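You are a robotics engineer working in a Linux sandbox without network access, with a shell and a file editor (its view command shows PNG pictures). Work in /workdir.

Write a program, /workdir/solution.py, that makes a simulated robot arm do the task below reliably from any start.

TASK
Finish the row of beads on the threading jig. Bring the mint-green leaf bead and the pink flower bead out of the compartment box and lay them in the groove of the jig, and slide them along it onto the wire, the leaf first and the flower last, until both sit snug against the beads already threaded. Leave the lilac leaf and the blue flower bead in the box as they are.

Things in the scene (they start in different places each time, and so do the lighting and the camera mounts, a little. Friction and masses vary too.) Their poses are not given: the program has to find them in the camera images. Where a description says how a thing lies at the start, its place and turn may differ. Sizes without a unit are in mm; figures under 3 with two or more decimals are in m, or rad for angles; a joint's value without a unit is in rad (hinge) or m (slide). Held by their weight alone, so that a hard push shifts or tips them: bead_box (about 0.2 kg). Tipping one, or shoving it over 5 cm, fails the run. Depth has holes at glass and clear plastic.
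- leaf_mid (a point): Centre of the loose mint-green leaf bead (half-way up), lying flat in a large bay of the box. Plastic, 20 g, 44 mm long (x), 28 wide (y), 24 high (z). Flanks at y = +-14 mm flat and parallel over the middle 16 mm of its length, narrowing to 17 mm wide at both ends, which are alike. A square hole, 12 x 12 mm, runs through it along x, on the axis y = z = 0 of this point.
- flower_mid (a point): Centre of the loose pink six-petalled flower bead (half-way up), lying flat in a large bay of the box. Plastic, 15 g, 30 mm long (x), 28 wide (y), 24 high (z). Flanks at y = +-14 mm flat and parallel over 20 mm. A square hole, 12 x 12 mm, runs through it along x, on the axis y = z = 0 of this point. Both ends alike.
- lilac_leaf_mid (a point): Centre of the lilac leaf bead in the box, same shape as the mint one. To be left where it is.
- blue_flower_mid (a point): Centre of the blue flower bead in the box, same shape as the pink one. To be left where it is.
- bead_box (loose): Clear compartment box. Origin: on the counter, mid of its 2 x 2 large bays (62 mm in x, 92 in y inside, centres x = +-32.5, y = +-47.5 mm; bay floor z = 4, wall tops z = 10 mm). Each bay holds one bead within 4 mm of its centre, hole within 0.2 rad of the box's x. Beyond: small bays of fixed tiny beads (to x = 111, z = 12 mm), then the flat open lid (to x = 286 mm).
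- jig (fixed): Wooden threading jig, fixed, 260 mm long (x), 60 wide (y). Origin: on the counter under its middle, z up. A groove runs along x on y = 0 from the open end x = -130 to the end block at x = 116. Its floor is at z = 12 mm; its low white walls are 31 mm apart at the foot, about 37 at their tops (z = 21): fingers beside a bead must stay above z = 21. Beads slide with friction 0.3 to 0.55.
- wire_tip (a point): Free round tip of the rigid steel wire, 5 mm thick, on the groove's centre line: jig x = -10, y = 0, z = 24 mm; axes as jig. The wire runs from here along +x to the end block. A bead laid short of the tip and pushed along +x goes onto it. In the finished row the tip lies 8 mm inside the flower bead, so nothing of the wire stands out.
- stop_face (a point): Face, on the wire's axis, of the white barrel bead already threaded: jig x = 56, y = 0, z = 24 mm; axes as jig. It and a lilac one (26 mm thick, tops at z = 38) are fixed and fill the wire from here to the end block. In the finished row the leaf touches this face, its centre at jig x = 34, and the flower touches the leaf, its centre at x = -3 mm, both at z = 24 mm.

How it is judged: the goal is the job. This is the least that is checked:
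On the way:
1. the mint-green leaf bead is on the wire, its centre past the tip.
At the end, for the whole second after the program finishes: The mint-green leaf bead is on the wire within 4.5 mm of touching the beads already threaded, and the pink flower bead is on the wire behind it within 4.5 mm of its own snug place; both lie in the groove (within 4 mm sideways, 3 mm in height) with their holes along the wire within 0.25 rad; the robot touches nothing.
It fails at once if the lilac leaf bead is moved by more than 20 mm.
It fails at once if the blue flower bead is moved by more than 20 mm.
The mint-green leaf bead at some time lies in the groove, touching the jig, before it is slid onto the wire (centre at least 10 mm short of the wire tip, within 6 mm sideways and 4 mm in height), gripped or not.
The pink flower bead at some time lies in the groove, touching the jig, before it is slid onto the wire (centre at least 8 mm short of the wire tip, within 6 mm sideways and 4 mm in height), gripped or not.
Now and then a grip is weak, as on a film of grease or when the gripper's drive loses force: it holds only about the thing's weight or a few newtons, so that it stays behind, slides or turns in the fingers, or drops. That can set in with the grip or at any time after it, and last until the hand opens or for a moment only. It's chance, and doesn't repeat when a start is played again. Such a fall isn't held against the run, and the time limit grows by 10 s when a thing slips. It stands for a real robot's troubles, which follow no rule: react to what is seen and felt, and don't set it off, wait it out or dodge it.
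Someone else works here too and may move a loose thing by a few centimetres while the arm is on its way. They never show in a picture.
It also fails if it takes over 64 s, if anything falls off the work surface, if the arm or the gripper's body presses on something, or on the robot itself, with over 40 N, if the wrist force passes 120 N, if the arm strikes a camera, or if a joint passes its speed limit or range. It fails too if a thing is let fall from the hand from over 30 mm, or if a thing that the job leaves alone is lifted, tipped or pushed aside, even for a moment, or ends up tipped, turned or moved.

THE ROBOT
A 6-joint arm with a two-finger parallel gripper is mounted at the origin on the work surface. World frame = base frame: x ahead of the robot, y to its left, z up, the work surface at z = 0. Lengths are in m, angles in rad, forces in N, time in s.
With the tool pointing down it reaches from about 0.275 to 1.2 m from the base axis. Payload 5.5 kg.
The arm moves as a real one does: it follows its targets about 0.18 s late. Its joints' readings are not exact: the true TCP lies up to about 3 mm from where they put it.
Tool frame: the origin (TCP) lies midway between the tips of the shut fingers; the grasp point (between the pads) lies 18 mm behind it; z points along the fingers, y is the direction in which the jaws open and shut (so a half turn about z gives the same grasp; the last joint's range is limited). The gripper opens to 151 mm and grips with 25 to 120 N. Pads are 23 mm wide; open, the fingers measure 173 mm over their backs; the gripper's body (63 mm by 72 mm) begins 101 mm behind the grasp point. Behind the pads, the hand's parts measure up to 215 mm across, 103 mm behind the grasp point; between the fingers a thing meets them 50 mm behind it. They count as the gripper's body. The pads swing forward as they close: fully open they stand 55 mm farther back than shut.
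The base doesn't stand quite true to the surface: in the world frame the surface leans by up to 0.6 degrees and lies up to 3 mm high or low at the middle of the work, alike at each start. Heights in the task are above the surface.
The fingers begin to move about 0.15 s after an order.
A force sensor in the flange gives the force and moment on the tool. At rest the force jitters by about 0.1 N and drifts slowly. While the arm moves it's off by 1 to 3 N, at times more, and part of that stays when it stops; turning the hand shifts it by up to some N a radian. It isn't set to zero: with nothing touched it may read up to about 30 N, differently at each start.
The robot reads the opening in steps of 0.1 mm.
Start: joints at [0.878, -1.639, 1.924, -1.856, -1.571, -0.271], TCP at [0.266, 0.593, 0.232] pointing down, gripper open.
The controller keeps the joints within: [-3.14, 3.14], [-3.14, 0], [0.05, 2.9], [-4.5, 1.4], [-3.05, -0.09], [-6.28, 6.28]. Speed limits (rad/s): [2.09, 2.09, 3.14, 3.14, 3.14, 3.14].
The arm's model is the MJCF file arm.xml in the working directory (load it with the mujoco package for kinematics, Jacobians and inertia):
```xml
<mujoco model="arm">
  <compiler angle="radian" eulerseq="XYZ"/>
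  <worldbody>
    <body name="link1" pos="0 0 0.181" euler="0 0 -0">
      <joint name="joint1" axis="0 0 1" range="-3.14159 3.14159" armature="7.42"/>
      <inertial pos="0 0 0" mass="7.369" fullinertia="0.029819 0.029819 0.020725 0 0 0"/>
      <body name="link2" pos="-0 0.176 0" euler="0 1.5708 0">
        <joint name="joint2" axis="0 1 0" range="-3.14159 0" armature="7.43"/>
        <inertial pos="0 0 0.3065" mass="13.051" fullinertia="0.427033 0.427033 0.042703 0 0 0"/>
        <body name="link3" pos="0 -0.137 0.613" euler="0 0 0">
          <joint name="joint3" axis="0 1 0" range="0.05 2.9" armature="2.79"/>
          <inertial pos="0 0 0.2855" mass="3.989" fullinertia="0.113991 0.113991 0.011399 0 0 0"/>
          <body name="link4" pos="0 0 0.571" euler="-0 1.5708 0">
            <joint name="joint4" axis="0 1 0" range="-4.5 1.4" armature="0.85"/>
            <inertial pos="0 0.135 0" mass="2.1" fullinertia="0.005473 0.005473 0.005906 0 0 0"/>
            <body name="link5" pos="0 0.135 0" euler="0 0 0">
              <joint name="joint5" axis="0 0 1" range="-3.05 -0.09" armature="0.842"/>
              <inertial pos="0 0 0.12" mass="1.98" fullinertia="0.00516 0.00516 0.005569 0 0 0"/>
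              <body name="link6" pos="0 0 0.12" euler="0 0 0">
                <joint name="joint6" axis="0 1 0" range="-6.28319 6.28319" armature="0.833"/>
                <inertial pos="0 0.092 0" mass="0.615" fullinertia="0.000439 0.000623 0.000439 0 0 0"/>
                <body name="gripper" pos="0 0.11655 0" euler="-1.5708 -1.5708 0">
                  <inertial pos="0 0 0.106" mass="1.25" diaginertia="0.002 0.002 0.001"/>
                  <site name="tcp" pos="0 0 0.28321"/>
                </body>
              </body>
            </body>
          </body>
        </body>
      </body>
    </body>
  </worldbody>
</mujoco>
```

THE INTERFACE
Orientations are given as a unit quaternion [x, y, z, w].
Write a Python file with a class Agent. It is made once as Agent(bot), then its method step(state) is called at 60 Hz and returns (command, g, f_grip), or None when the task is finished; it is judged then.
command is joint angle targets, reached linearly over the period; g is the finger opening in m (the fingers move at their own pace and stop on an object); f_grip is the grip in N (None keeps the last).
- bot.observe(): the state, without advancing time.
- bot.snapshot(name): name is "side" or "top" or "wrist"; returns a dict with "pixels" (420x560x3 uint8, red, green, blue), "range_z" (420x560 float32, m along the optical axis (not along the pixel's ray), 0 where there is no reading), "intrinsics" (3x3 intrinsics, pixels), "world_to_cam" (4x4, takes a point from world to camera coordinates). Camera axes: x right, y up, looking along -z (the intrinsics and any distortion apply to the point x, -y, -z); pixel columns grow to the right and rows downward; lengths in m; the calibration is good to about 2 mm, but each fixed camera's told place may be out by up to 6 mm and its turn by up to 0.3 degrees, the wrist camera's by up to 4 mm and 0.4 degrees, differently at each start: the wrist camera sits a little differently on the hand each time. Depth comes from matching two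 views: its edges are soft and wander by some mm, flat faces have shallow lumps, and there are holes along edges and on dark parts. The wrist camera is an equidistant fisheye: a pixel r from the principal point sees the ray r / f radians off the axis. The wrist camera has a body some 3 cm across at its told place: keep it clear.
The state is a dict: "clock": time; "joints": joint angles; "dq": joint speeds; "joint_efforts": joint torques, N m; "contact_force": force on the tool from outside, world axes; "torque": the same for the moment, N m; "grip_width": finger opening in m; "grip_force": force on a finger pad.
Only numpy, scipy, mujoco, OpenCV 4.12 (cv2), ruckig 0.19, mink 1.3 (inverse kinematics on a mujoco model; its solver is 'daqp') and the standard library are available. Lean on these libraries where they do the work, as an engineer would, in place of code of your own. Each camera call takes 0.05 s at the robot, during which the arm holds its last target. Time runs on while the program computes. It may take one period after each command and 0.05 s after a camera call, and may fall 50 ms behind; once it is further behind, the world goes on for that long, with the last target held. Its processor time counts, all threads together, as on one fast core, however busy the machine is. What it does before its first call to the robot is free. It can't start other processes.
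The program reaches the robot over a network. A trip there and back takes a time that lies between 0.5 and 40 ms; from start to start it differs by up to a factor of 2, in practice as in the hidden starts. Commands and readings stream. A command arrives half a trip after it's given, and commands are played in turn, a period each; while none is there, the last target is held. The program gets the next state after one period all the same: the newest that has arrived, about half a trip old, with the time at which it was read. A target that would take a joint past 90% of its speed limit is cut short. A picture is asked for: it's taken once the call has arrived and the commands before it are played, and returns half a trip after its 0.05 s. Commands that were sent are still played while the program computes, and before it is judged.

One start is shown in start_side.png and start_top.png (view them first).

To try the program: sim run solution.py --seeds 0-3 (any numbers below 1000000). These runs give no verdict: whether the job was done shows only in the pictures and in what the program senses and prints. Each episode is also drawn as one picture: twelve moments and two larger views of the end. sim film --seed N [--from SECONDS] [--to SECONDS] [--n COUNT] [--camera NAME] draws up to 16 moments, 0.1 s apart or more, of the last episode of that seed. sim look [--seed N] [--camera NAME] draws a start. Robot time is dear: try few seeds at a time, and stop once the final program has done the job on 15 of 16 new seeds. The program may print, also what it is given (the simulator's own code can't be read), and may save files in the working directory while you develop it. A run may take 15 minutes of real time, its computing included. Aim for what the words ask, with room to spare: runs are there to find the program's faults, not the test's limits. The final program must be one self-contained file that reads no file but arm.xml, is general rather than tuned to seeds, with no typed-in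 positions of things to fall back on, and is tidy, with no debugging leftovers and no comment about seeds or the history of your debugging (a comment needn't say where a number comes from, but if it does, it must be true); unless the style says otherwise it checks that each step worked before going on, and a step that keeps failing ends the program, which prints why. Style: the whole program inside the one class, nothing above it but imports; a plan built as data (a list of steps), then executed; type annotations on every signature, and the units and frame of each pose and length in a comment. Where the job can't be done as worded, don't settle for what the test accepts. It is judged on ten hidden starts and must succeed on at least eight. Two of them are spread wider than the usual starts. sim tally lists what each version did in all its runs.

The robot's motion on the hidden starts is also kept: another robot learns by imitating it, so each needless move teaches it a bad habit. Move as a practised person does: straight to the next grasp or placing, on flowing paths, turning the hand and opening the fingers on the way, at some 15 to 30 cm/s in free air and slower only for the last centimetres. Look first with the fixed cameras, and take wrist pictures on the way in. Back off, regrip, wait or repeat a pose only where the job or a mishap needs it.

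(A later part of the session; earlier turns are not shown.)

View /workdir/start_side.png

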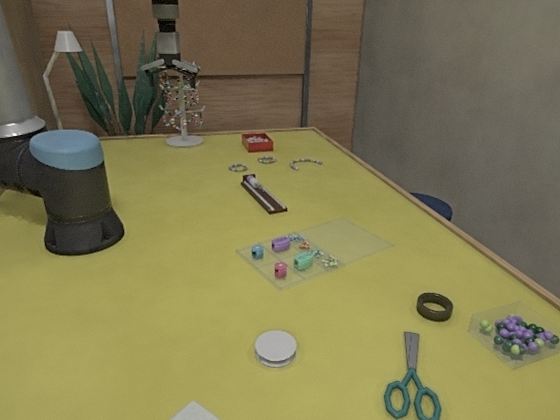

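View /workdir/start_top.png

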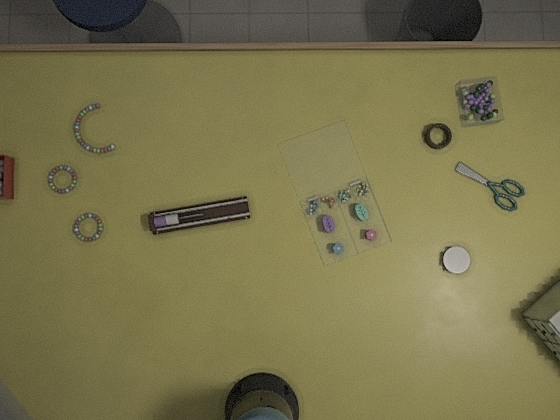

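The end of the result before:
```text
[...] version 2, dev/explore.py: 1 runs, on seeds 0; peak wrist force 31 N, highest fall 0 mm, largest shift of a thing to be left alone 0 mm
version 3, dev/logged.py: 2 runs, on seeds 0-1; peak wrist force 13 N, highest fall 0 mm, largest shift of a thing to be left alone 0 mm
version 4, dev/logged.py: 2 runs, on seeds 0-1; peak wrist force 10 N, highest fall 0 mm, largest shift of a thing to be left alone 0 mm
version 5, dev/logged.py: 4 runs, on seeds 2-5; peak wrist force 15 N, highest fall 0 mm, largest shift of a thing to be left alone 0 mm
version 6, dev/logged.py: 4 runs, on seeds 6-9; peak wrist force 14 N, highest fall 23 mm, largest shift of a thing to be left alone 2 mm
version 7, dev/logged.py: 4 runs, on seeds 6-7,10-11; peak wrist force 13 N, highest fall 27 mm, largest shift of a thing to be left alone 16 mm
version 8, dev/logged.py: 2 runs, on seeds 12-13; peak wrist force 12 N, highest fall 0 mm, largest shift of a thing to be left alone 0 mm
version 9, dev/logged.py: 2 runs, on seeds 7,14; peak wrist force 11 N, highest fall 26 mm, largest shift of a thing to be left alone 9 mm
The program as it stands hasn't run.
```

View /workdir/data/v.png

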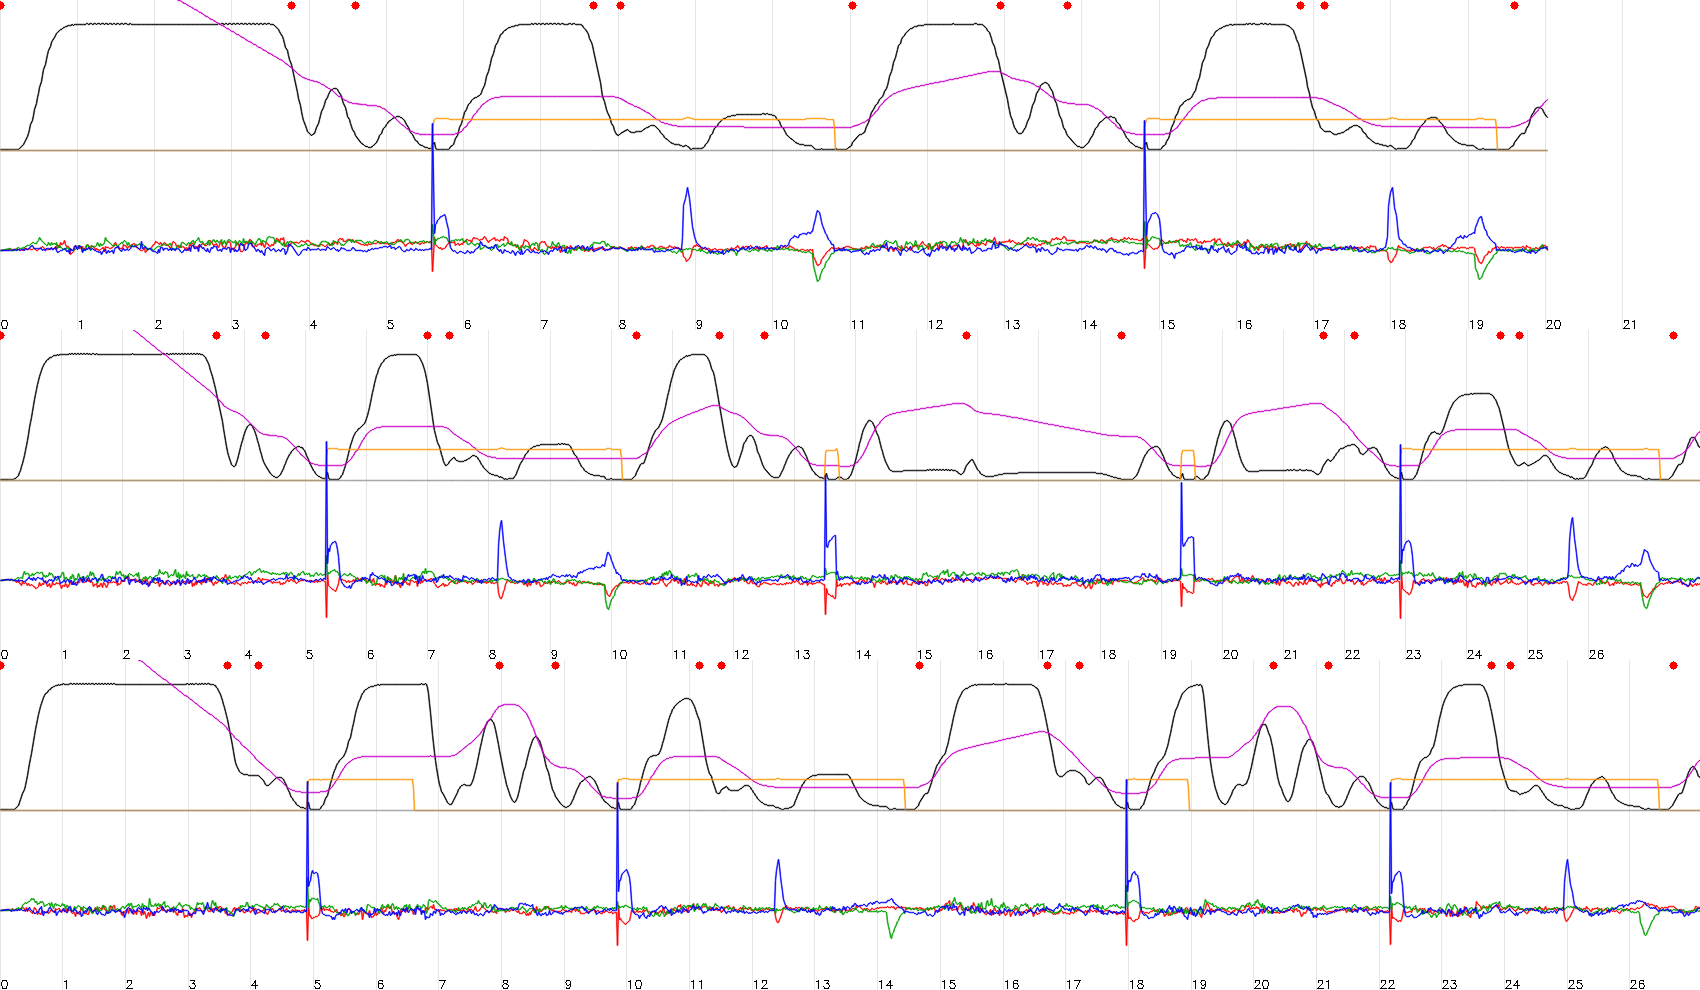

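```bash
cd /workdir; sed -n 1,480p solution.py; awk 'length>120{print FILENAME": "FNR": "length}' solution.py
```

```bash
cd /workdir; sed -n '480,$p' solution.py
```

```text
from collections.abc import Callable, Generator, Iterator
from dataclasses import dataclass, replace
from itertools import product
from typing import Any

import cv2
import mink
import mujoco
import numpy as np
import ruckig
from scipy.stats import siegelslopes


class Agent:
    """Threads the mint leaf bead and then the pink flower bead onto the jig's wire.

    Units: m, rad, N, s. A "pose" is [x, y, z, yaw] in the world frame.
      hand pose: the TCP, fingers down; yaw is that of the tool's x axis (the camera's side).
      bead pose: the middle of the bead's upper face; yaw is that of its hole.
      jig pose:  the jig's origin on the counter; yaw is that of the groove, towards the stop.
    The "hand", "bead" and "jig" frames have their origin and yaw from these poses, z up.
    """

    class Mishap(Exception):
        """A step's check failed; the text says what was seen or felt."""

    @dataclass(frozen=True)
    class Bead:
        name: str
        hues: tuple[int, int]  # OpenCV hue range; it wraps round at 180
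        length: float          # m, along the hole
        snug_x: float          # m, jig frame: its centre in the finished row
        petalled: bool         # the outline repeats every sixth of a turn

    @dataclass(frozen=True)
    class Step:
        action: Callable[..., Iterator[None]]
        bead: "Agent.Bead"

    @dataclass(frozen=True)
    class Grip:
        """How to take hold of a bead; the defaults suit one with room all round."""
        width: float = 0.028    # m, of the bead between the pads
        opening: float = 0.050  # m, on the way down
        depth: float = 0.011    # m, fingertips below the bead's upper face
        speed: float = 0.08     # m/s, on the way down
        offset: tuple[float, float] = (0.0, 0.0)  # m, world x and y, from the bead's middle
        turn: float = 0.0       # rad, from the hole to the hand's x axis: a quarter turn grips the ends
        clearing: tuple[float, float, float] | None = None  # m, world frame: where to set it down if need be

    @dataclass(frozen=True)
    class Stroke:
        start: int                  # tick on which it begins
        profile: ruckig.Trajectory  # m of path over time
        length: float               # m of path
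        change: np.ndarray          # change of the hand pose (m, rad; world frame)

    @dataclass(frozen=True)
    class View:
        rgb: np.ndarray
        hsv: np.ndarray
        intrinsics: np.ndarray  # pixels
        camera: np.ndarray      # 4x4, camera to world, m
        rays: np.ndarray        # per pixel, world frame, per m of depth
        points: np.ndarray      # per pixel, m, world frame
        valid: np.ndarray       # per pixel: there is a depth reading
        counter: np.ndarray     # [a, b, c]: the counter is z = a x + b y + c (m, world frame)
        heights: np.ndarray     # per pixel, m above the counter

    LEAF = Bead("mint leaf", (52, 88), 0.044, 0.034, False)
    FLOWER = Bead("pink flower", (155, 182), 0.030, -0.003, True)
    BEAD_WIDTH, BEAD_HEIGHT = 0.028, 0.024  # m
    BOX_SIZE = (0.351, 0.192)               # m, outline with the open lid

    # Jig frame, m.
    JIG_SIZE = (0.260, 0.060)
    FLOOR_Z, WALL_Z = 0.012, 0.021
    WALL_OUTER_Y = 0.0213  # outer edge of the white wall tops
    WIRE_TIP_X = -0.010
    STOP_X = 0.056         # face of the white barrel bead
    LAY_GAP = 0.010        # from a laid bead's nose to the wire tip

    # Hand, m.
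    FINGER_LINK = 0.0792      # radius on which the pads swing
    FINGER_THICKNESS = 0.011
    PAD_EDGE_X = 0.0115       # hand frame: the pads' edge on the camera's side
    SHUT = 0.018              # opening ordered to grip; reached only if the bead is gone
    GRIP_FORCE = 30.0         # N
    FINGER_GIVE = 6.4e-5      # m by which the opening reads low per N on the pads

    # Motion.
    PERIOD = 1 / 60                                    # s
    FREE, NEAR, FINE, CREEP = 0.28, 0.15, 0.08, 0.008  # m/s
    ACCELERATION, JERK = 0.9, 6.0                      # m/s^2, m/s^3
    CARRY_HEIGHT = 0.042                               # m from the counter to a carried bead's underside
    TURN_RADIUS = 0.2                                  # m of path that one rad of turn counts for
    TOUCH_FORCE = 3.5                                  # N
    YIELD_RATE = 0.0002                                # m/s per N of side load beyond TOUCH_FORCE
    MAX_TILT = 0.08                                    # rad: a bead tilted more may miss the wire
    RETRIES = 3

    def __init__(self, bot: Any) -> None:
        self.bot = bot
        model = mujoco.MjModel.from_xml_path("arm.xml")
        self.commanded = mink.Configuration(model)
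        self.measured = mink.Configuration(model)
        self.tcp_task = mink.FrameTask("tcp", "site", position_cost=1.0, orientation_cost=1.0)
        self.limits = [mink.ConfigurationLimit(model)]
        self.profiler = ruckig.Ruckig(1)
        cv2.setNumThreads(1)

        self.state: dict[str, Any] = {}
        self.tick = 0
        self.strokes: list[Agent.Stroke] = []
        self.goal = np.zeros(4)            # hand pose once all strokes have ended
        self.grip = self.Grip()
        self.opening = self.grip.opening   # m, ordered
        self.camera_shift = np.zeros(3)    # m, wrist camera frame: true place less told place
        self.tool_to_camera = np.eye(4)    # m, tool frame to wrist camera frame
        self.camera_rays: dict[str, np.ndarray] = {}  # per pixel, camera frame, per m of depth
        self.jig = np.zeros(4)             # jig pose
        self.jig_sighted = False           # whether the wrist camera has measured that pose
        self.poses: dict[Agent.Bead, np.ndarray] = {}  # last known bead poses
        self.in_hand = False
        self.held = np.zeros(3)            # m, hand frame: middle of the held bead's upper face
        self.held_width = self.BEAD_WIDTH  # m, across the pads
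        self.held_tilt = 0.0               # rad, nose up

        actions = (self.reach, self.grasp, self.carry, self.lay, self.slide, self.release)
        self.plan = [self.Step(action, bead) for bead in (self.LEAF, self.FLOWER) for action in actions]
        self.program = self.execute()

    # ---------------------------------------------------------------- running the plan

    def step(self, state: dict[str, Any]) -> tuple[np.ndarray, float, float] | None:
        self.state = state
        try:
            next(self.program)
        except StopIteration:
            return None
        self.tick += 1
        return self.joints_for(self.setpoint()), self.opening, self.GRIP_FORCE

    def execute(self) -> Iterator[None]:
        """Runs the plan, taking it up again at the right step after a mishap."""
        self.commanded.update(self.state["joints"])
        self.goal = self.hand()
        failures = dict.fromkeys(self.plan, 0)
        index = 0
        try:
            self.survey()
            while index < len(self.plan):
                step = self.plan[index]
                try:
                    yield from step.action(step.bead)
                    index += 1
                except self.Mishap as mishap:
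                    report = f"{step.action.__name__} ({step.bead.name}): {mishap}"
                    print(f"{self.state['clock']:.1f} s: {report}")
                    failures[step] += 1
                    if failures[step] > self.RETRIES:
                        raise self.Mishap(f"{failures[step]} failures of {report}") from mishap
                    index = self.plan.index((yield from self.recover(step)))
            print("Done: both beads are snug on the wire.")
        except self.Mishap as mishap:
            self.halt(self.setpoint())
            print(f"Giving up: {mishap}")
        yield from self.coast(0.0)

    def recover(self, failed: Step) -> Generator[None, None, Step]:
        """Gets the hand into a safe state after a failed step; returns the step to go on with."""
        self.halt(self.setpoint())
        if failed.action == self.carry and self.gripping():
            yield from self.periods(0.3)
            return failed
        yield from self.open_hand()
        self.move(np.r_[self.goal[:2], max(self.goal[2], self.jig[2] + 0.07), self.goal[3]], self.NEAR)
        yield from self.coast(0.2)
        if failed.action == self.reach:
            yield from self.search(failed.bead)
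        return self.Step(self.reach, failed.bead)

    def search(self, bead: Bead) -> Iterator[None]:
        """Looks for a lost bead from high up, with the hand drawn back out of the picture."""
        last = self.poses[bead]
        self.move(self.backed(np.r_[last[:2], self.jig[2] + 0.18, self.goal[3]], 0.09), self.FREE)
        yield from self.coast(0.0)
        self.poses[bead] = np.r_[self.find_bead(self.look("wrist"), bead, last, 0.25)[0][:3], last[3]]

    # ---------------------------------------------------------------- steps

    def survey(self) -> None:
        """Finds the jig and the beads from above, and the wrist camera's place on the hand."""
        view = self.look("top")
        # This camera's idea of the counter's height is poorer than the nominal z = 0.
        self.jig = self.find_jig(view) * [1, 1, 0, 1]
        box = self.find_box(view)
        for bead in (self.LEAF, self.FLOWER):
            blob = self.find_blob(view, bead, box, 0.11)
            self.poses[bead] = np.r_[np.median(view.points[blob][:, :2], axis=0), np.median(view.heights[blob]), box[3]]
        self.calibrate(self.look("wrist"))

    def reach(self, bead: Bead) -> Iterator[None]:
        """Brings the open hand over the bead, correcting the aim from pictures on the way in."""
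        known_yaw = self.poses[bead][3]
        self.grip = self.Grip()
        self.opening = self.grip.opening
        goal = self.grip_pose(bead)
        # Coming in along the camera's line of sight keeps the bead clear of the fingers in the picture.
        self.move(self.backed(goal, 0.025) + self.up(0.065), self.FREE)
        yield from self.coast(0.4)
        self.move(goal, self.FINE)
        yield from self.periods(0.28)
        for picture in range(5):
            view = self.look("wrist")
            self.poses[bead], rise = self.find_bead(view, bead, np.r_[self.poses[bead][:3], known_yaw], 0.10)
            if picture == 0:
                self.grip = self.choose_grip(view, bead, rise)
                self.opening = self.grip.opening
            aim, goal = goal, self.grip_pose(bead)
            shift, turn = np.linalg.norm((goal - aim)[:3]), abs(goal[3] - aim[3])
            if picture > 0 and shift < 0.006 and turn < 0.3:
                return
            if picture == 0 and shift < 0.018 and turn < 0.4 and self.grip == self.Grip():
                self.move(goal, self.NEAR)
                while self.setpoint()[2] > goal[2] + 0.02:
                    yield
            else:
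                # Things are not as expected: stay above the bead until it has been seen again.
                self.halt(self.setpoint())
                self.move(goal + self.up(0.03), self.FREE)
                yield from self.coast(-0.1)
        raise self.Mishap("the bead does not stay in one place")

    def grasp(self, bead: Bead) -> Iterator[None]:
        """Lowers the fingers beside the bead, closes them, and checks the width held."""
        self.move(self.grip_pose(bead), self.grip.speed)
        rest = self.force()
        while self.time_left() > 0:
            yield
            if (self.force() - rest)[2] > 2 * self.TOUCH_FORCE:
                self.halt(self.hand() + self.up(0.008))
                raise self.Mishap("the fingers met something on the way down")
        self.opening = self.SHUT
        for _ in self.periods(0.8):
            yield
            if self.state["grip_force"] > 0.8 * self.GRIP_FORCE:
                break
        yield from self.periods(0.05)
        self.in_hand, self.held_width, self.held_tilt = True, self.pad_gap(), 0.0
        self.held = self.to_frame(self.goal, self.poses[bead][:3]) * [1, 0, 1]
        if self.held_width < self.BEAD_HEIGHT - 0.001:
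            raise self.Mishap("the fingers closed on nothing")
        if self.held_width < self.BEAD_WIDTH + 0.001 and not self.grip.turn:
            return
        if self.grip.clearing is not None:
            yield from self.set_aside(bead)
            raise self.Mishap("the bead lay awkwardly, and is now in the open for a grip on its flanks")
        if bead.petalled and not self.in_groove(self.poses[bead]):
            self.poses[bead][3] += 1.4  # rad: the hole must run between another pair of petals
        raise self.Mishap(f"the fingers closed to {self.held_width * 1000:.1f} mm, not on the flanks")

    def carry(self, bead: Bead) -> Iterator[None]:
        """Takes the bead over the groove, short of the wire, and lines it up from pictures."""
        if self.in_groove(self.poses[bead]):
            return
        yield from self.ferry(bead, self.groove_pose(self.lay_x(bead)) + self.up(self.CARRY_HEIGHT - self.FLOOR_Z))
        self.sight(bead)
        self.move(self.groove_pose(self.lay_x(bead)) + self.up(0.016), self.NEAR)
        yield from self.holding(bead, self.coast(0.18))
        self.sight(bead)

    def lay(self, bead: Bead) -> Iterator[None]:
        """Lowers the bead onto the groove's floor, feeling its way past the walls."""
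        if self.in_groove(self.poses[bead]):
            self.move(self.goal + self.up(0.0005), self.CREEP)  # the closing pads press it down
            return
        sag = bead.length / 2 * abs(np.sin(self.held_tilt))  # m by which a tilted bead's end hangs lower
        left = np.r_[self.turn(self.jig[3])[:, 1], 0.0]      # world frame: the jig's y axis
        rest = self.force()
        for _ in range(4):
            floor = self.groove_pose(self.lay_x(bead)) + self.up(sag)
            felt = yield from self.touch(bead, floor, self.up(-1.0), 0.002)
            if abs(self.held_tilt) > self.MAX_TILT:
                raise self.Mishap("the bead has turned in the fingers and needs a new grip")
            if not felt:
                # A weak grip slides without a jolt, so look whether the bead is down.
                self.sight(bead)
                if self.in_groove(self.poses[bead]):
                    return
            elif self.goal[2] - floor[2] < 0.0025:
                return
            else:
                nudge = np.clip((self.force() - rest) @ left[:3] * 0.0004, -0.001, 0.001)  # m, jig y
                self.held[1] -= nudge
                self.move(self.goal + nudge * left, self.FINE)
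                yield from self.holding(bead, self.coast(-0.1))
        raise self.Mishap("the bead does not go down into the groove")

    def slide(self, bead: Bead) -> Iterator[None]:
        """Slides the bead along the groove, onto the wire, until it meets the row."""
        along = np.r_[self.turn(self.jig[3])[:, 0], 0.0]  # world frame: the jig's x axis
        for _ in range(2):
            snug = self.goal + along * ((self.groove_pose(bead.snug_x) - self.goal) @ along)
            yield from self.touch(bead, snug, along, 0.004)
            short = (snug - self.goal) @ along  # m, jig x
            if short < 0.003:
                return
        raise self.Mishap(f"the bead is stuck {short * 1000:.1f} mm short of its place")

    def release(self, bead: Bead) -> Iterator[None]:
        """Opens the hand, rises, and checks on the way up that the bead sits snug."""
        yield from self.open_hand()
        self.move(self.goal + self.up(0.035), self.NEAR)
        yield from self.coast(0.38)
        self.poses[bead], _ = self.find_bead(self.look("wrist"), bead, self.poses[bead], 0.10)
        gap = bead.snug_x - self.to_frame(self.jig, self.poses[bead][:3])[0]  # m, jig x
        if not self.in_groove(self.poses[bead]) or abs(gap) > 0.003:
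            raise self.Mishap(f"the bead is not snug in the row (gap {gap * 1000:.1f} mm)")
        print(f"{self.state['clock']:.1f} s: {bead.name} threaded, seen {abs(gap) * 1000:.1f} mm from its place")

    # ---------------------------------------------------------------- parts of steps

    def grip_pose(self, bead: Bead) -> np.ndarray:
        """Hand pose for the chosen grip on the bead; in the groove, on the centre line."""
        pose = self.poses[bead].copy()
        if self.in_groove(pose):
            pose = np.r_[self.from_frame(self.jig, self.to_frame(self.jig, pose[:3]) * [1, 0, 1]), self.jig[3]]
        else:
            # Of the two like grasps, take the one that spares the wrist; a hand already there keeps its side.
            handy = (np.arctan2(pose[1], pose[0]) + self.jig[3]) / 2  # rad, world frame
            if np.linalg.norm(pose[:2] - self.goal[:2]) < 0.1:
                handy = np.clip(self.goal[3], handy - 1.0, handy + 1.0)
            pose[3] = self.nearest(pose[3] + self.grip.turn, handy, np.pi)
        return pose + np.r_[self.grip.offset, -self.grip.depth - self.setback(self.grip.width), 0.0]

    def groove_pose(self, x: float) -> np.ndarray:
        """Hand pose that has the held bead on the groove's floor, its centre at jig x (m)."""
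        height = self.BEAD_WIDTH + self.BEAD_HEIGHT - self.held_width  # m; more if it fell on a flank
        top = np.array([x, 0.0, self.FLOOR_Z + height])  # m, jig frame
        return np.r_[self.from_frame(self.jig, top - self.held), self.jig[3]]

    def lay_x(self, bead: Bead) -> float:
        """Where the bead's centre is laid down (m, jig x)."""
        return self.WIRE_TIP_X - self.LAY_GAP - bead.length / 2

    def in_groove(self, pose: np.ndarray) -> bool:
        """Whether a bead with this pose lies on the groove's floor, along it."""
        x, y, z = self.to_frame(self.jig, pose[:3])
        turn = self.nearest(pose[3], self.jig[3], np.pi) - self.jig[3]
        return bool(self.jig_sighted and abs(x) < self.JIG_SIZE[0] / 2 and abs(y) < 0.005 and abs(turn) < 0.25
                    and self.BEAD_HEIGHT - 0.003 < z - self.FLOOR_Z < self.BEAD_WIDTH + 0.002)

    def choose_grip(self, view: View, bead: Bead, rise: np.ndarray) -> Grip:
        """The first grip, from the plainest on, whose fingers miss what lies around the bead."""
        pose, plain = self.poses[bead], self.Grip()
        own = self.find_blob(view, bead, pose, 0.04) | (view.valid & (view.points[..., 2] > pose[2] + 0.03))
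        others = view.valid & (view.heights > 0.008) & (cv2.dilate(own.astype(np.uint8), np.ones((9, 9))) == 0)
        around = view.points[others]
        around = around[np.linalg.norm(around[:, :2] - pose[:2], axis=1) < 0.06]
        threaded = self.in_groove(pose) and self.to_frame(self.jig, pose[:3])[0] + bead.length / 2 > self.WIRE_TIP_X
        tilted = np.linalg.norm(rise) > 0.12 and not threaded
        holds = [(0.0, self.BEAD_WIDTH)] + ([] if self.in_groove(pose) else [(np.pi / 2, bead.length)])
        spare = plain.opening - plain.width  # m of opening beyond the bead
        for least_depth, (turn, width), play, shift in product(
                (0.009, 0.005), holds, (spare, 0.008), (0.0, -0.005, 0.005, -0.010, 0.010)):
            offset = shift * self.turn(pose[3] + turn)[:2, 0]
            x, y, z = self.to_frame(pose + np.r_[offset, 0.0, turn], around).T  # m, hand's axes, from the upper face
            beneath = (np.abs(x) < self.PAD_EDGE_X + 0.002) & (np.abs(y) < (width + play) / 2 + self.FINGER_THICKNESS + 0.002)
            levels = np.sort(z[beneath])[:-8]  # the highest few may be noise
            depth = min(plain.depth, -levels[-1] - 0.003) if levels.size else plain.depth
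            if depth < least_depth:
                continue
            if (turn, play, shift, depth) == (0.0, spare, 0.0, plain.depth) and not tilted:
                return plain
            clearing = tuple(self.find_clearing(view, pose)) if turn or tilted else None
            return self.Grip(width, width + play, float(depth), plain.speed / 3, tuple(offset), turn, clearing)
        raise self.Mishap("there is no room for the fingers beside the bead")

    def ferry(self, bead: Bead, goal: np.ndarray) -> Iterator[None]:
        """Lifts the held bead to a hand pose's height and takes it there; ends while slowing down."""
        self.move(np.r_[self.goal[:2], max(self.goal[2], goal[2]), self.goal[3]], self.NEAR)
        yield from self.holding(bead, self.coast(0.38))
        self.move(goal, self.FREE)
        yield from self.holding(bead, self.coast(0.18))

    def set_aside(self, bead: Bead) -> Iterator[None]:
        """Sets the held bead down on the free patch of counter."""
        down = np.r_[self.grip.clearing, self.goal[3]] + self.up(self.BEAD_HEIGHT - self.held[2])  # hand pose
        yield from self.ferry(bead, down + self.up(self.CARRY_HEIGHT))
        self.move(down + self.up(0.012), self.NEAR)
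        yield from self.holding(bead, self.coast(-0.1))
        yield from self.touch(bead, down + self.up(0.008), self.up(-1.0), 0.010)  # a tilted bead touches early

    def sight(self, bead: Bead) -> None:
        """Measures how the bead sits in the hand, and where the jig is, from one wrist picture."""
        view = self.look("wrist")
        hand = self.pose_of(view.camera @ self.tool_to_camera)
        self.in_hand = False  # until it is seen there
        pose, rise = self.find_bead(view, bead, hand, 0.04)
        self.poses[bead] = np.r_[pose[:3], hand[3]]
        if pose[2] < hand[2]:
            raise self.Mishap("the bead is below the fingers")
        # Sideways the jaws centre the bead better than the picture can tell.
        self.held[[0, 2]] = self.to_frame(hand, pose[:3])[[0, 2]]
        self.in_hand, self.held_tilt = True, float(np.arctan(rise @ self.turn(hand[3])[:2, 0]))
        if bead == self.LEAF:  # later the leaf covers the stop, and the jig does not move
            self.jig, self.jig_sighted = self.refine_jig(view), True

    def holding(self, bead: Bead, motion: Iterator[None]) -> Iterator[None]:
        """Plays a motion while checking that the bead stays between the fingers."""
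        for _ in motion:
            yield
            self.check_grip(bead)

    def check_grip(self, bead: Bead) -> None:
        """Keeps track of the held bead's pose, and notices when it is gone."""
        if not self.gripping():
            raise self.Mishap("the bead slipped out of the fingers")
        hand = self.hand()
        self.poses[bead] = np.r_[self.from_frame(hand, self.held), hand[3] - self.grip.turn]

    def touch(self, bead: Bead, expected: np.ndarray, direction: np.ndarray,
              overrun: float) -> Generator[None, None, bool]:
        """Moves the held bead along a unit direction (world frame) to a contact expected at a hand pose.

        Only the last millimetres are crept, and the hand yields to side loads. It ends at the
        contact or the overrun (m) past the pose, and returns whether a contact was felt.
        """
        if (expected - self.goal) @ direction > 0.002:
            self.move(expected - 0.002 * direction, self.FINE)
        rest = recent = self.force()
        aside = np.zeros(4)  # change of the hand pose by yielding
        creeping = False
        while not creeping or self.time_left() > -0.2:
            if not creeping and self.time_left() < 0.12:
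                self.move(expected + aside + overrun * direction, self.CREEP)
                creeping = True
            yield
            self.check_grip(bead)
            force = self.force()
            if (recent - force) @ direction[:3] > self.TOUCH_FORCE:
                self.halt(self.hand() - 0.0003 * direction)
                yield from self.periods(0.1)
                return True
            recent = recent + 0.05 * (force - recent)  # follows the sensor's slow wander
            side = np.r_[force - rest, 0.0]
            side -= direction * (side @ direction)
            give = side * max(0.0, 1 - self.TOUCH_FORCE / (np.linalg.norm(side) + 1e-9)) * self.YIELD_RATE * self.PERIOD
            aside += give
            self.goal = self.goal + give
        return False

    def open_hand(self) -> Iterator[None]:
        """Opens the fingers and waits until they are clear of a bead's flanks."""
        self.opening = self.grip.opening
        for _ in self.periods(1.5):
            yield
            if self.pad_gap() > self.grip.width + 0.003 and self.state["grip_force"] < 1.0:
                return
        raise self.Mishap("the fingers do not open")

    def setback(self, opening: float) -> float:
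        """How far the fingertips stand behind the TCP at an opening (both m)."""
        return self.FINGER_LINK - float(np.sqrt(self.FINGER_LINK ** 2 - opening ** 2 / 4))

    def gripping(self) -> bool:
        """Whether the fingers are still held apart by the bead."""
        return self.in_hand and self.pad_gap() > min(self.held_width, self.grip.width) - 0.003

    def pad_gap(self) -> float:
        """The true gap between the pads (m)."""
        return self.state["grip_width"] + self.FINGER_GIVE * self.state["grip_force"]

    def force(self) -> np.ndarray:
        """Force on the tool (N, world axes), with the sensor's unknown offset."""
        return np.array(self.state["contact_force"])

    # ---------------------------------------------------------------- motion

solution.py: 369: 126
solution.py: 773: 121
```

```text

    def move(self, goal: np.ndarray, speed: float) -> None:
        """Starts a straight stroke to a hand pose (speed in m/s).

        Strokes that overlap in time add up, which rounds the corners between them.
        """
        change = goal - self.goal
        length = max(float(np.linalg.norm(change[:3])), self.TURN_RADIUS * abs(change[3]), 1e-6)
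        request = ruckig.InputParameter(1)
        request.target_position = [length]
        request.max_velocity = [speed]
        request.max_acceleration = [self.ACCELERATION]
        request.max_jerk = [self.JERK]
        profile = ruckig.Trajectory(1)
        self.profiler.calculate(request, profile)
        self.strokes.append(self.Stroke(self.tick, profile, length, change))
        self.goal = goal

    def halt(self, pose: np.ndarray) -> None:
        """Drops all strokes and holds a hand pose."""
        self.strokes = []
        self.goal = pose

    def setpoint(self) -> np.ndarray:
        """The hand pose to command on this tick."""
        pose = self.goal.copy()
        for stroke in self.strokes:
            age = (self.tick - stroke.start) * self.PERIOD
            if age < stroke.profile.duration:
                pose -= stroke.change * (1 - stroke.profile.at_time(age)[0][0] / stroke.length)
        return pose

    def time_left(self) -> float:
        """Time until the last stroke ends (s); negative once it has."""
        return max(((s.start - self.tick) * self.PERIOD + s.profile.duration for s in self.strokes),
                   default=-np.inf)

    def coast(self, remaining: float) -> Iterator[None]:
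        """Lets the strokes run until they have only this long (s) to go."""
        while self.time_left() > remaining:
            yield

    def periods(self, duration: float) -> Iterator[None]:
        """Lets a time (s) go by."""
        for _ in range(round(duration / self.PERIOD)):
            yield

    def joints_for(self, pose: np.ndarray) -> np.ndarray:
        """Joint angles (rad) for a hand pose, continuing from the last command."""
        rotation = mink.SO3.from_rpy_radians(np.pi, 0.0, pose[3])
        self.tcp_task.set_target(mink.SE3.from_rotation_and_translation(rotation, pose[:3]))
        for _ in range(2):
            velocity = mink.solve_ik(self.commanded, [self.tcp_task], 1.0, "daqp", 1e-9, limits=self.limits)
            self.commanded.integrate_inplace(velocity, 1.0)
        return self.commanded.q

    def tool(self) -> np.ndarray:
        """The tool frame by the joints' readings (4x4, tool to world, m)."""
        self.measured.update(self.state["joints"])
        return self.measured.get_transform_frame_to_world("tcp", "site").as_matrix()

    def hand(self) -> np.ndarray:
        """The hand pose by the joints' readings."""
        return self.pose_of(self.tool())

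    def pose_of(self, tool: np.ndarray) -> np.ndarray:
        """The hand pose of a tool frame (4x4, tool to world, m)."""
        return np.r_[tool[:3, 3], self.nearest(np.arctan2(tool[1, 0], tool[0, 0]), self.goal[3], 2 * np.pi)]

    # ---------------------------------------------------------------- geometry

    @staticmethod
    def up(height: float) -> np.ndarray:
        """The change of a pose that raises it by a height (m, world z)."""
        return np.array([0.0, 0.0, height, 0.0])

    @staticmethod
    def nearest(angle: float, reference: float, period: float) -> float:
        """The angle, give or take whole periods, that is nearest the reference (all rad)."""
        return float(angle - period * np.round((angle - reference) / period))

    @staticmethod
    def turn(yaw: float) -> np.ndarray:
        """Rotation matrix about z (yaw in rad)."""
        return mink.SO3.from_z_radians(yaw).as_matrix()

    def backed(self, pose: np.ndarray, distance: float) -> np.ndarray:
        """A hand pose drawn back by a distance (m) along its own -x, away from the camera's side."""
        return np.r_[self.from_frame(pose, np.array([-distance, 0.0, 0.0])), pose[3]]

    def to_frame(self, pose: np.ndarray, points: np.ndarray) -> np.ndarray:
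        """Points (m) from the world frame into the frame of a pose."""
        return (points - pose[:3]) @ self.turn(pose[3])

    def from_frame(self, pose: np.ndarray, points: np.ndarray) -> np.ndarray:
        """Points (m) from the frame of a pose into the world frame."""
        return points @ self.turn(pose[3]).T + pose[:3]

    @staticmethod
    def fit_plane(points: np.ndarray, level: float, bands: tuple[float, ...]) -> np.ndarray:
        """[a, b, c] of z = a x + b y + c, from a level plane through narrowing bands (all m)."""
        terms = np.c_[points[:, :2], np.ones(len(points))]
        plane = np.array([0.0, 0.0, level])
        for band in bands:
            near = np.abs(points[:, 2] - terms @ plane) < band
            plane = np.linalg.lstsq(terms[near], points[near, 2], rcond=None)[0]
        return plane

    # ---------------------------------------------------------------- seeing

    def look(self, name: str) -> View:
        """Takes a picture and turns its depth into world points."""
        shot = self.bot.snapshot(name)
        depth, intrinsics = shot["range_z"], shot["intrinsics"]
        camera = np.linalg.inv(shot["world_to_cam"])
        if name not in self.camera_rays:
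            rows, columns = np.indices(depth.shape)
            x = (columns - intrinsics[0, 2]) / intrinsics[0, 0]
            y = (rows - intrinsics[1, 2]) / intrinsics[1, 1]
            angle = np.maximum(np.hypot(x, y), 1e-9)
            stretch = np.tan(angle) / angle if name == "wrist" else 1.0
            self.camera_rays[name] = np.dstack([x * stretch, -y * stretch, -np.ones_like(x)]).astype(np.float32)
        if name == "wrist":
            camera[:3, 3] += camera[:3, :3] @ self.camera_shift
        rays = cv2.transform(self.camera_rays[name], camera[:3, :3])
        points = rays * depth[..., None] + camera[:3, 3].astype(np.float32)
        valid = depth > 0
        sample = points[::7, ::7][valid[::7, ::7]].astype(float)
        counter = self.fit_plane(sample, 0.0, (0.02, 0.008, 0.004, 0.003))
        heights = cv2.transform(points, np.array([[-counter[0], -counter[1], 1.0, -counter[2]]]))
        hsv = cv2.cvtColor(shot["pixels"], cv2.COLOR_RGB2HSV)
        return self.View(shot["pixels"], hsv, intrinsics, camera, rays, points, valid, counter, heights)

    @staticmethod
    def outlines(mask: np.ndarray) -> list[np.ndarray]:
        """Outer contours (pixels) of a mask's blobs, the largest first."""
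        contours, _ = cv2.findContours(mask.astype(np.uint8), cv2.RETR_EXTERNAL, cv2.CHAIN_APPROX_NONE)
        return sorted(contours, key=cv2.contourArea, reverse=True)

    @staticmethod
    def on_plane(view: View, contour: np.ndarray, plane: np.ndarray) -> np.ndarray:
        """Where a contour's pixels see the plane z = a x + b y + c (m, world frame)."""
        rays = view.rays[contour[:, 0, 1], contour[:, 0, 0]]
        normal, eye = np.r_[-plane[:2], 1.0], view.camera[:3, 3]
        return eye + rays * ((plane[2] - eye @ normal) / (rays @ normal))[:, None]

    def rectify(self, view: View, frame: np.ndarray, xs: np.ndarray, ys: np.ndarray, z: float) -> np.ndarray:
        """The wrist picture's colours on a level grid (m, in a pose's frame); rows follow xs."""
        grid = np.dstack([*np.meshgrid(xs, ys, indexing="ij"), np.full((len(xs), len(ys)), z)])
        x, y, back = np.moveaxis((self.from_frame(frame, grid) - view.camera[:3, 3]) @ view.camera[:3, :3], -1, 0)
        radius = np.maximum(np.hypot(x, y), 1e-9)
        scale = view.intrinsics[0, 0] * np.arctan2(radius, -back) / radius
        pixels = np.dstack([view.intrinsics[0, 2] + x * scale, view.intrinsics[1, 2] - y * scale])
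        return cv2.remap(view.rgb, pixels.astype(np.float32), None, cv2.INTER_LINEAR).astype(np.float32)

    def find_rectangle(self, view: View, mask: np.ndarray, size: tuple[float, float], z: float,
                       what: str) -> np.ndarray:
        """Pose, on the counter, of the blob that has a size (m) at a height z (m above the counter)."""
        best, best_error = None, 0.35  # share of the length or the width
        for contour in self.outlines(mask)[:12]:
            outline = self.on_plane(view, contour, view.counter + [0.0, 0.0, z])
            centre, sides, degrees = cv2.minAreaRect(outline[:, :2].astype(np.float32))
            error = max(abs(max(sides) / size[0] - 1), abs(min(sides) / size[1] - 1))
            if error < best_error:
                yaw = np.radians(degrees) + (np.pi / 2 if sides[0] < sides[1] else 0.0)
                best, best_error = np.r_[centre, view.counter @ [*centre, 1.0], yaw], error
        if best is None:
            raise self.Mishap(f"the {what} is not to be seen")
        return best

    def find_jig(self, view: View) -> np.ndarray:
        """Rough jig pose: a raised bar whose higher end carries the threaded beads."""
        raised = (view.valid & (view.heights > 0.006) & (view.heights < 0.05)).astype(np.uint8)
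        dark = (view.hsv[..., 2] < 0.5 * np.median(view.hsv[::5, ::5, 2])) & ~view.valid
        bar = cv2.morphologyEx(raised | dark, cv2.MORPH_CLOSE, np.ones((2, 2)))
        bar = cv2.morphologyEx(bar, cv2.MORPH_OPEN, cv2.getStructuringElement(cv2.MORPH_ELLIPSE, (9, 9)))
        jig = self.find_rectangle(view, bar, self.JIG_SIZE, self.FLOOR_Z, "jig")
        x, y, z = self.to_frame(jig, view.points[raised > 0]).T
        inside = (np.abs(x) < self.JIG_SIZE[0] / 2) & (np.abs(y) < 0.012)
        if z[inside & (x < 0)].mean() > z[inside & (x > 0)].mean():
            jig[3] += np.pi
        jig[3] = self.nearest(jig[3], self.goal[3], 2 * np.pi)
        return jig

    def find_box(self, view: View) -> np.ndarray:
        """Pose of the middle of the box's large bays: the clear box is a hole in the depth."""
        hole = cv2.morphologyEx((~view.valid).astype(np.uint8), cv2.MORPH_OPEN, np.ones((2, 2)))
        hole = cv2.morphologyEx(hole, cv2.MORPH_CLOSE, np.ones((4, 4)))
        cv2.drawContours(hole, self.outlines(hole), -1, 1, cv2.FILLED)
        # Smaller clear things next to the box must not count as part of it.
        hole = cv2.morphologyEx(hole, cv2.MORPH_OPEN, cv2.getStructuringElement(cv2.MORPH_ELLIPSE, (51, 51)))
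        box = self.find_rectangle(view, hole, self.BOX_SIZE, 0.005, "box")
        raised = view.points[view.valid & (view.heights > 0.02)]
        beads = raised[np.all(np.abs(self.to_frame(box, raised)[:, :2]) < np.array(self.BOX_SIZE) / 2, axis=1)]
        if beads.size == 0:
            raise self.Mishap("the box is empty")
        box[:2] = beads[:, :2].mean(axis=0)
        return box

    def find_blob(self, view: View, bead: Bead, near: np.ndarray, radius: float) -> np.ndarray:
        """Pixel mask of the bead, told by colour and height, within a radius (m) of a pose."""
        hue, saturation, value = cv2.split(view.hsv)
        coloured = (hue.astype(np.int16) - bead.hues[0]) % 180 <= bead.hues[1] - bead.hues[0]
        mask = coloured & (saturation > 30) & (value > 40) & view.valid & (view.heights > 0.017)
        mask[mask] = np.linalg.norm(view.points[mask][:, :2] - near[:2], axis=1) < radius
        blobs = self.outlines(cv2.morphologyEx(mask.astype(np.uint8), cv2.MORPH_CLOSE, np.ones((3, 3))))
        if not blobs or cv2.contourArea(blobs[0]) < 30:
            raise self.Mishap(f"the {bead.name} is not to be seen")
        return (cv2.drawContours(np.zeros(mask.shape, np.uint8), blobs, 0, 1, cv2.FILLED) > 0) & view.valid

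    def find_bead(self, view: View, bead: Bead, near: np.ndarray, radius: float) -> tuple[np.ndarray, np.ndarray]:
        """Pose of the bead, and its upper face's rise per m of world x and y against the counter.

        It is looked for within a radius (m) of a pose, whose yaw also settles which petals are the ends.
        """
        blob = self.find_blob(view, bead, near, radius)
        points = view.points[blob].astype(float)
        plane = self.fit_plane(points, np.percentile(points[:, 2], 70), (0.005, 0.003, 0.002, 0.002))
        blob[blob] = np.abs(points[:, 2] - points[:, :2] @ plane[:2] - plane[2]) < 0.0025
        face = cv2.morphologyEx(blob.astype(np.uint8), cv2.MORPH_CLOSE, np.ones((3, 3)))
        outline = self.on_plane(view, self.outlines(face)[0], plane)[:, :2]
        moments = cv2.moments((outline * 1000).astype(np.float32))  # mm
        if moments["m00"] < 100:
            raise self.Mishap(f"too little of the {bead.name} is to be seen")
        centre = np.array([moments["m10"], moments["m01"]]) / moments["m00"] / 1000
        if bead.petalled:
            spokes = (outline - centre) @ [1, 1j]
            angles = np.linspace(-np.pi, np.pi, 120, endpoint=False)
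            radii = np.interp(angles, np.angle(spokes), np.abs(spokes), period=2 * np.pi)
            yaw = self.nearest(np.angle(radii @ np.exp(6j * angles)) / 6, near[3], np.pi / 3)
        else:
            yaw = np.arctan2(2 * moments["mu11"], moments["mu20"] - moments["mu02"]) / 2
        return np.r_[centre, plane @ [*centre, 1.0], yaw], (plane - view.counter)[:2]

    def find_clearing(self, view: View, near: np.ndarray) -> np.ndarray:
        """The point of bare counter (m, world frame) nearest a pose that has room for an open hand."""
        bare = cv2.medianBlur((view.valid & (np.abs(view.heights) < 0.004)).astype(np.uint8), 5)
        room = cv2.distanceTransform(np.pad(bare, 1), cv2.DIST_L2, 5)[1:-1, 1:-1]  # pixels
        free = view.points[view.valid & (room > 0.05 * view.intrinsics[0, 0] / view.camera[2, 3])]
        if free.size == 0:
            raise self.Mishap("there is no free place to set the bead down")
        spot = free[np.argmin(np.linalg.norm(free[:, :2] - near[:2], axis=1)), :2]
        return np.r_[spot, view.counter @ [*spot, 1.0]]

    def refine_jig(self, view: View) -> np.ndarray:
        """Jig pose from a wrist picture: the groove's white walls and the white barrel bead."""
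        jig = self.jig.copy()
        jig[2] = view.counter @ [*self.from_frame(jig, np.array([-0.02, 0.0, 0.0]))[:2], 1.0]
        pitch = 0.0002  # m per grid column
        xs, ys = np.arange(-0.030, 0.110, 0.002), np.arange(-0.045, 0.045, pitch)  # m, jig frame
        blue = self.rectify(view, jig, xs, ys, self.WALL_Z)[..., 2]
        rise = np.gradient(cv2.GaussianBlur(blue, (0, 0), sigmaX=2, sigmaY=1), axis=1)
        # Each row votes for the middle between a dark-to-white and a white-to-dark edge.
        half = round(self.WALL_OUTER_Y / pitch)
        pairs = np.sqrt(np.maximum(rise[:, :-2 * half], 0) * np.maximum(-rise[:, 2 * half:], 0))
        middles, strengths = ys[half:-half][pairs.argmax(axis=1)], pairs.max(axis=1)
        clear = strengths >= 0.3 * np.percentile(strengths, 80)
        lean, offset = siegelslopes(middles[clear], xs[clear])
        agree = clear & (np.abs(middles - offset - lean * xs) < 0.0007)
        if agree.sum() < 25 or abs(lean) > 0.1:
            raise self.Mishap("the groove's walls are not to be seen")
        lean, offset = np.polyfit(xs[agree], middles[agree], 1)
        jig = np.r_[self.from_frame(jig, np.array([0.0, offset, 0.0])), jig[3] + np.arctan(lean)]

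        white = view.valid & (view.hsv[..., 1] < 40) & (view.heights > 0.033) & (view.heights < 0.041)
        x, y, _ = self.to_frame(jig, view.points[white]).T
        barrel = x[(np.abs(y) < 0.006) & (np.abs(x - self.STOP_X) < 0.05)]
        if barrel.size < 100:
            raise self.Mishap("the white barrel bead is not to be seen")
        jig[:3] = self.from_frame(jig, np.array([np.sort(barrel)[15] - self.STOP_X, 0.0, 0.0]))
        return jig

    def calibrate(self, view: View) -> None:
        """Finds the wrist camera's true place on the hand from where it sees the open fingertips."""
        on_hand = cv2.dilate((view.valid & (view.heights > 0.1)).astype(np.uint8), np.ones((7, 7))) > 0
        backdrop = np.median(view.rgb[::5, ::5][~on_hand[::5, ::5]], axis=0).astype(np.uint8)
        view = replace(view, rgb=np.where(on_hand[..., None], view.rgb, backdrop))
        hand, gap = self.hand(), self.state["grip_width"] + 0.001  # m; the pads look 1 mm wider apart
        tips_z = self.setback(self.state["grip_width"])            # m, hand frame
        xs, out = np.arange(0.0, 0.019, 0.0001), np.arange(-0.009, 0.014, 0.0001)  # m; out: outward of the pad
        corners = []  # m, hand frame: each fingertip's inner corner on the camera's side
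        for side in (1, -1):
            green = cv2.GaussianBlur(self.rectify(view, hand, xs, side * (gap / 2 + out), tips_z)[..., 1], (0, 0), 4)
            finger = self.outlines(green < 0.6 * backdrop[1])
            if not finger:
                raise self.Mishap("the fingertips are not to be seen")
            column, row = max(finger[0][:, 0], key=lambda pixel: pixel[1] - pixel[0])
            x = xs[np.argmax(np.gradient(green[:, column + 40:column + 70].mean(axis=1))[:row + 20])]
            y = out[np.argmin(np.gradient(green[max(row - 70, 0):row - 20].mean(axis=0)))]
            corners.append([x, side * (gap / 2 + y), tips_z])
        told = self.to_frame(hand, view.camera[:3, 3])
        scale = gap / (corners[0][1] - corners[1][1])
        camera = view.camera.copy()
        camera[:3, 3] = self.from_frame(hand, [self.PAD_EDGE_X, 0.0, tips_z] + (told - np.mean(corners, axis=0)) * scale)
        self.camera_shift = camera[:3, :3].T @ (camera[:3, 3] - view.camera[:3, 3])
        self.tool_to_camera = np.linalg.inv(camera) @ self.tool()
```

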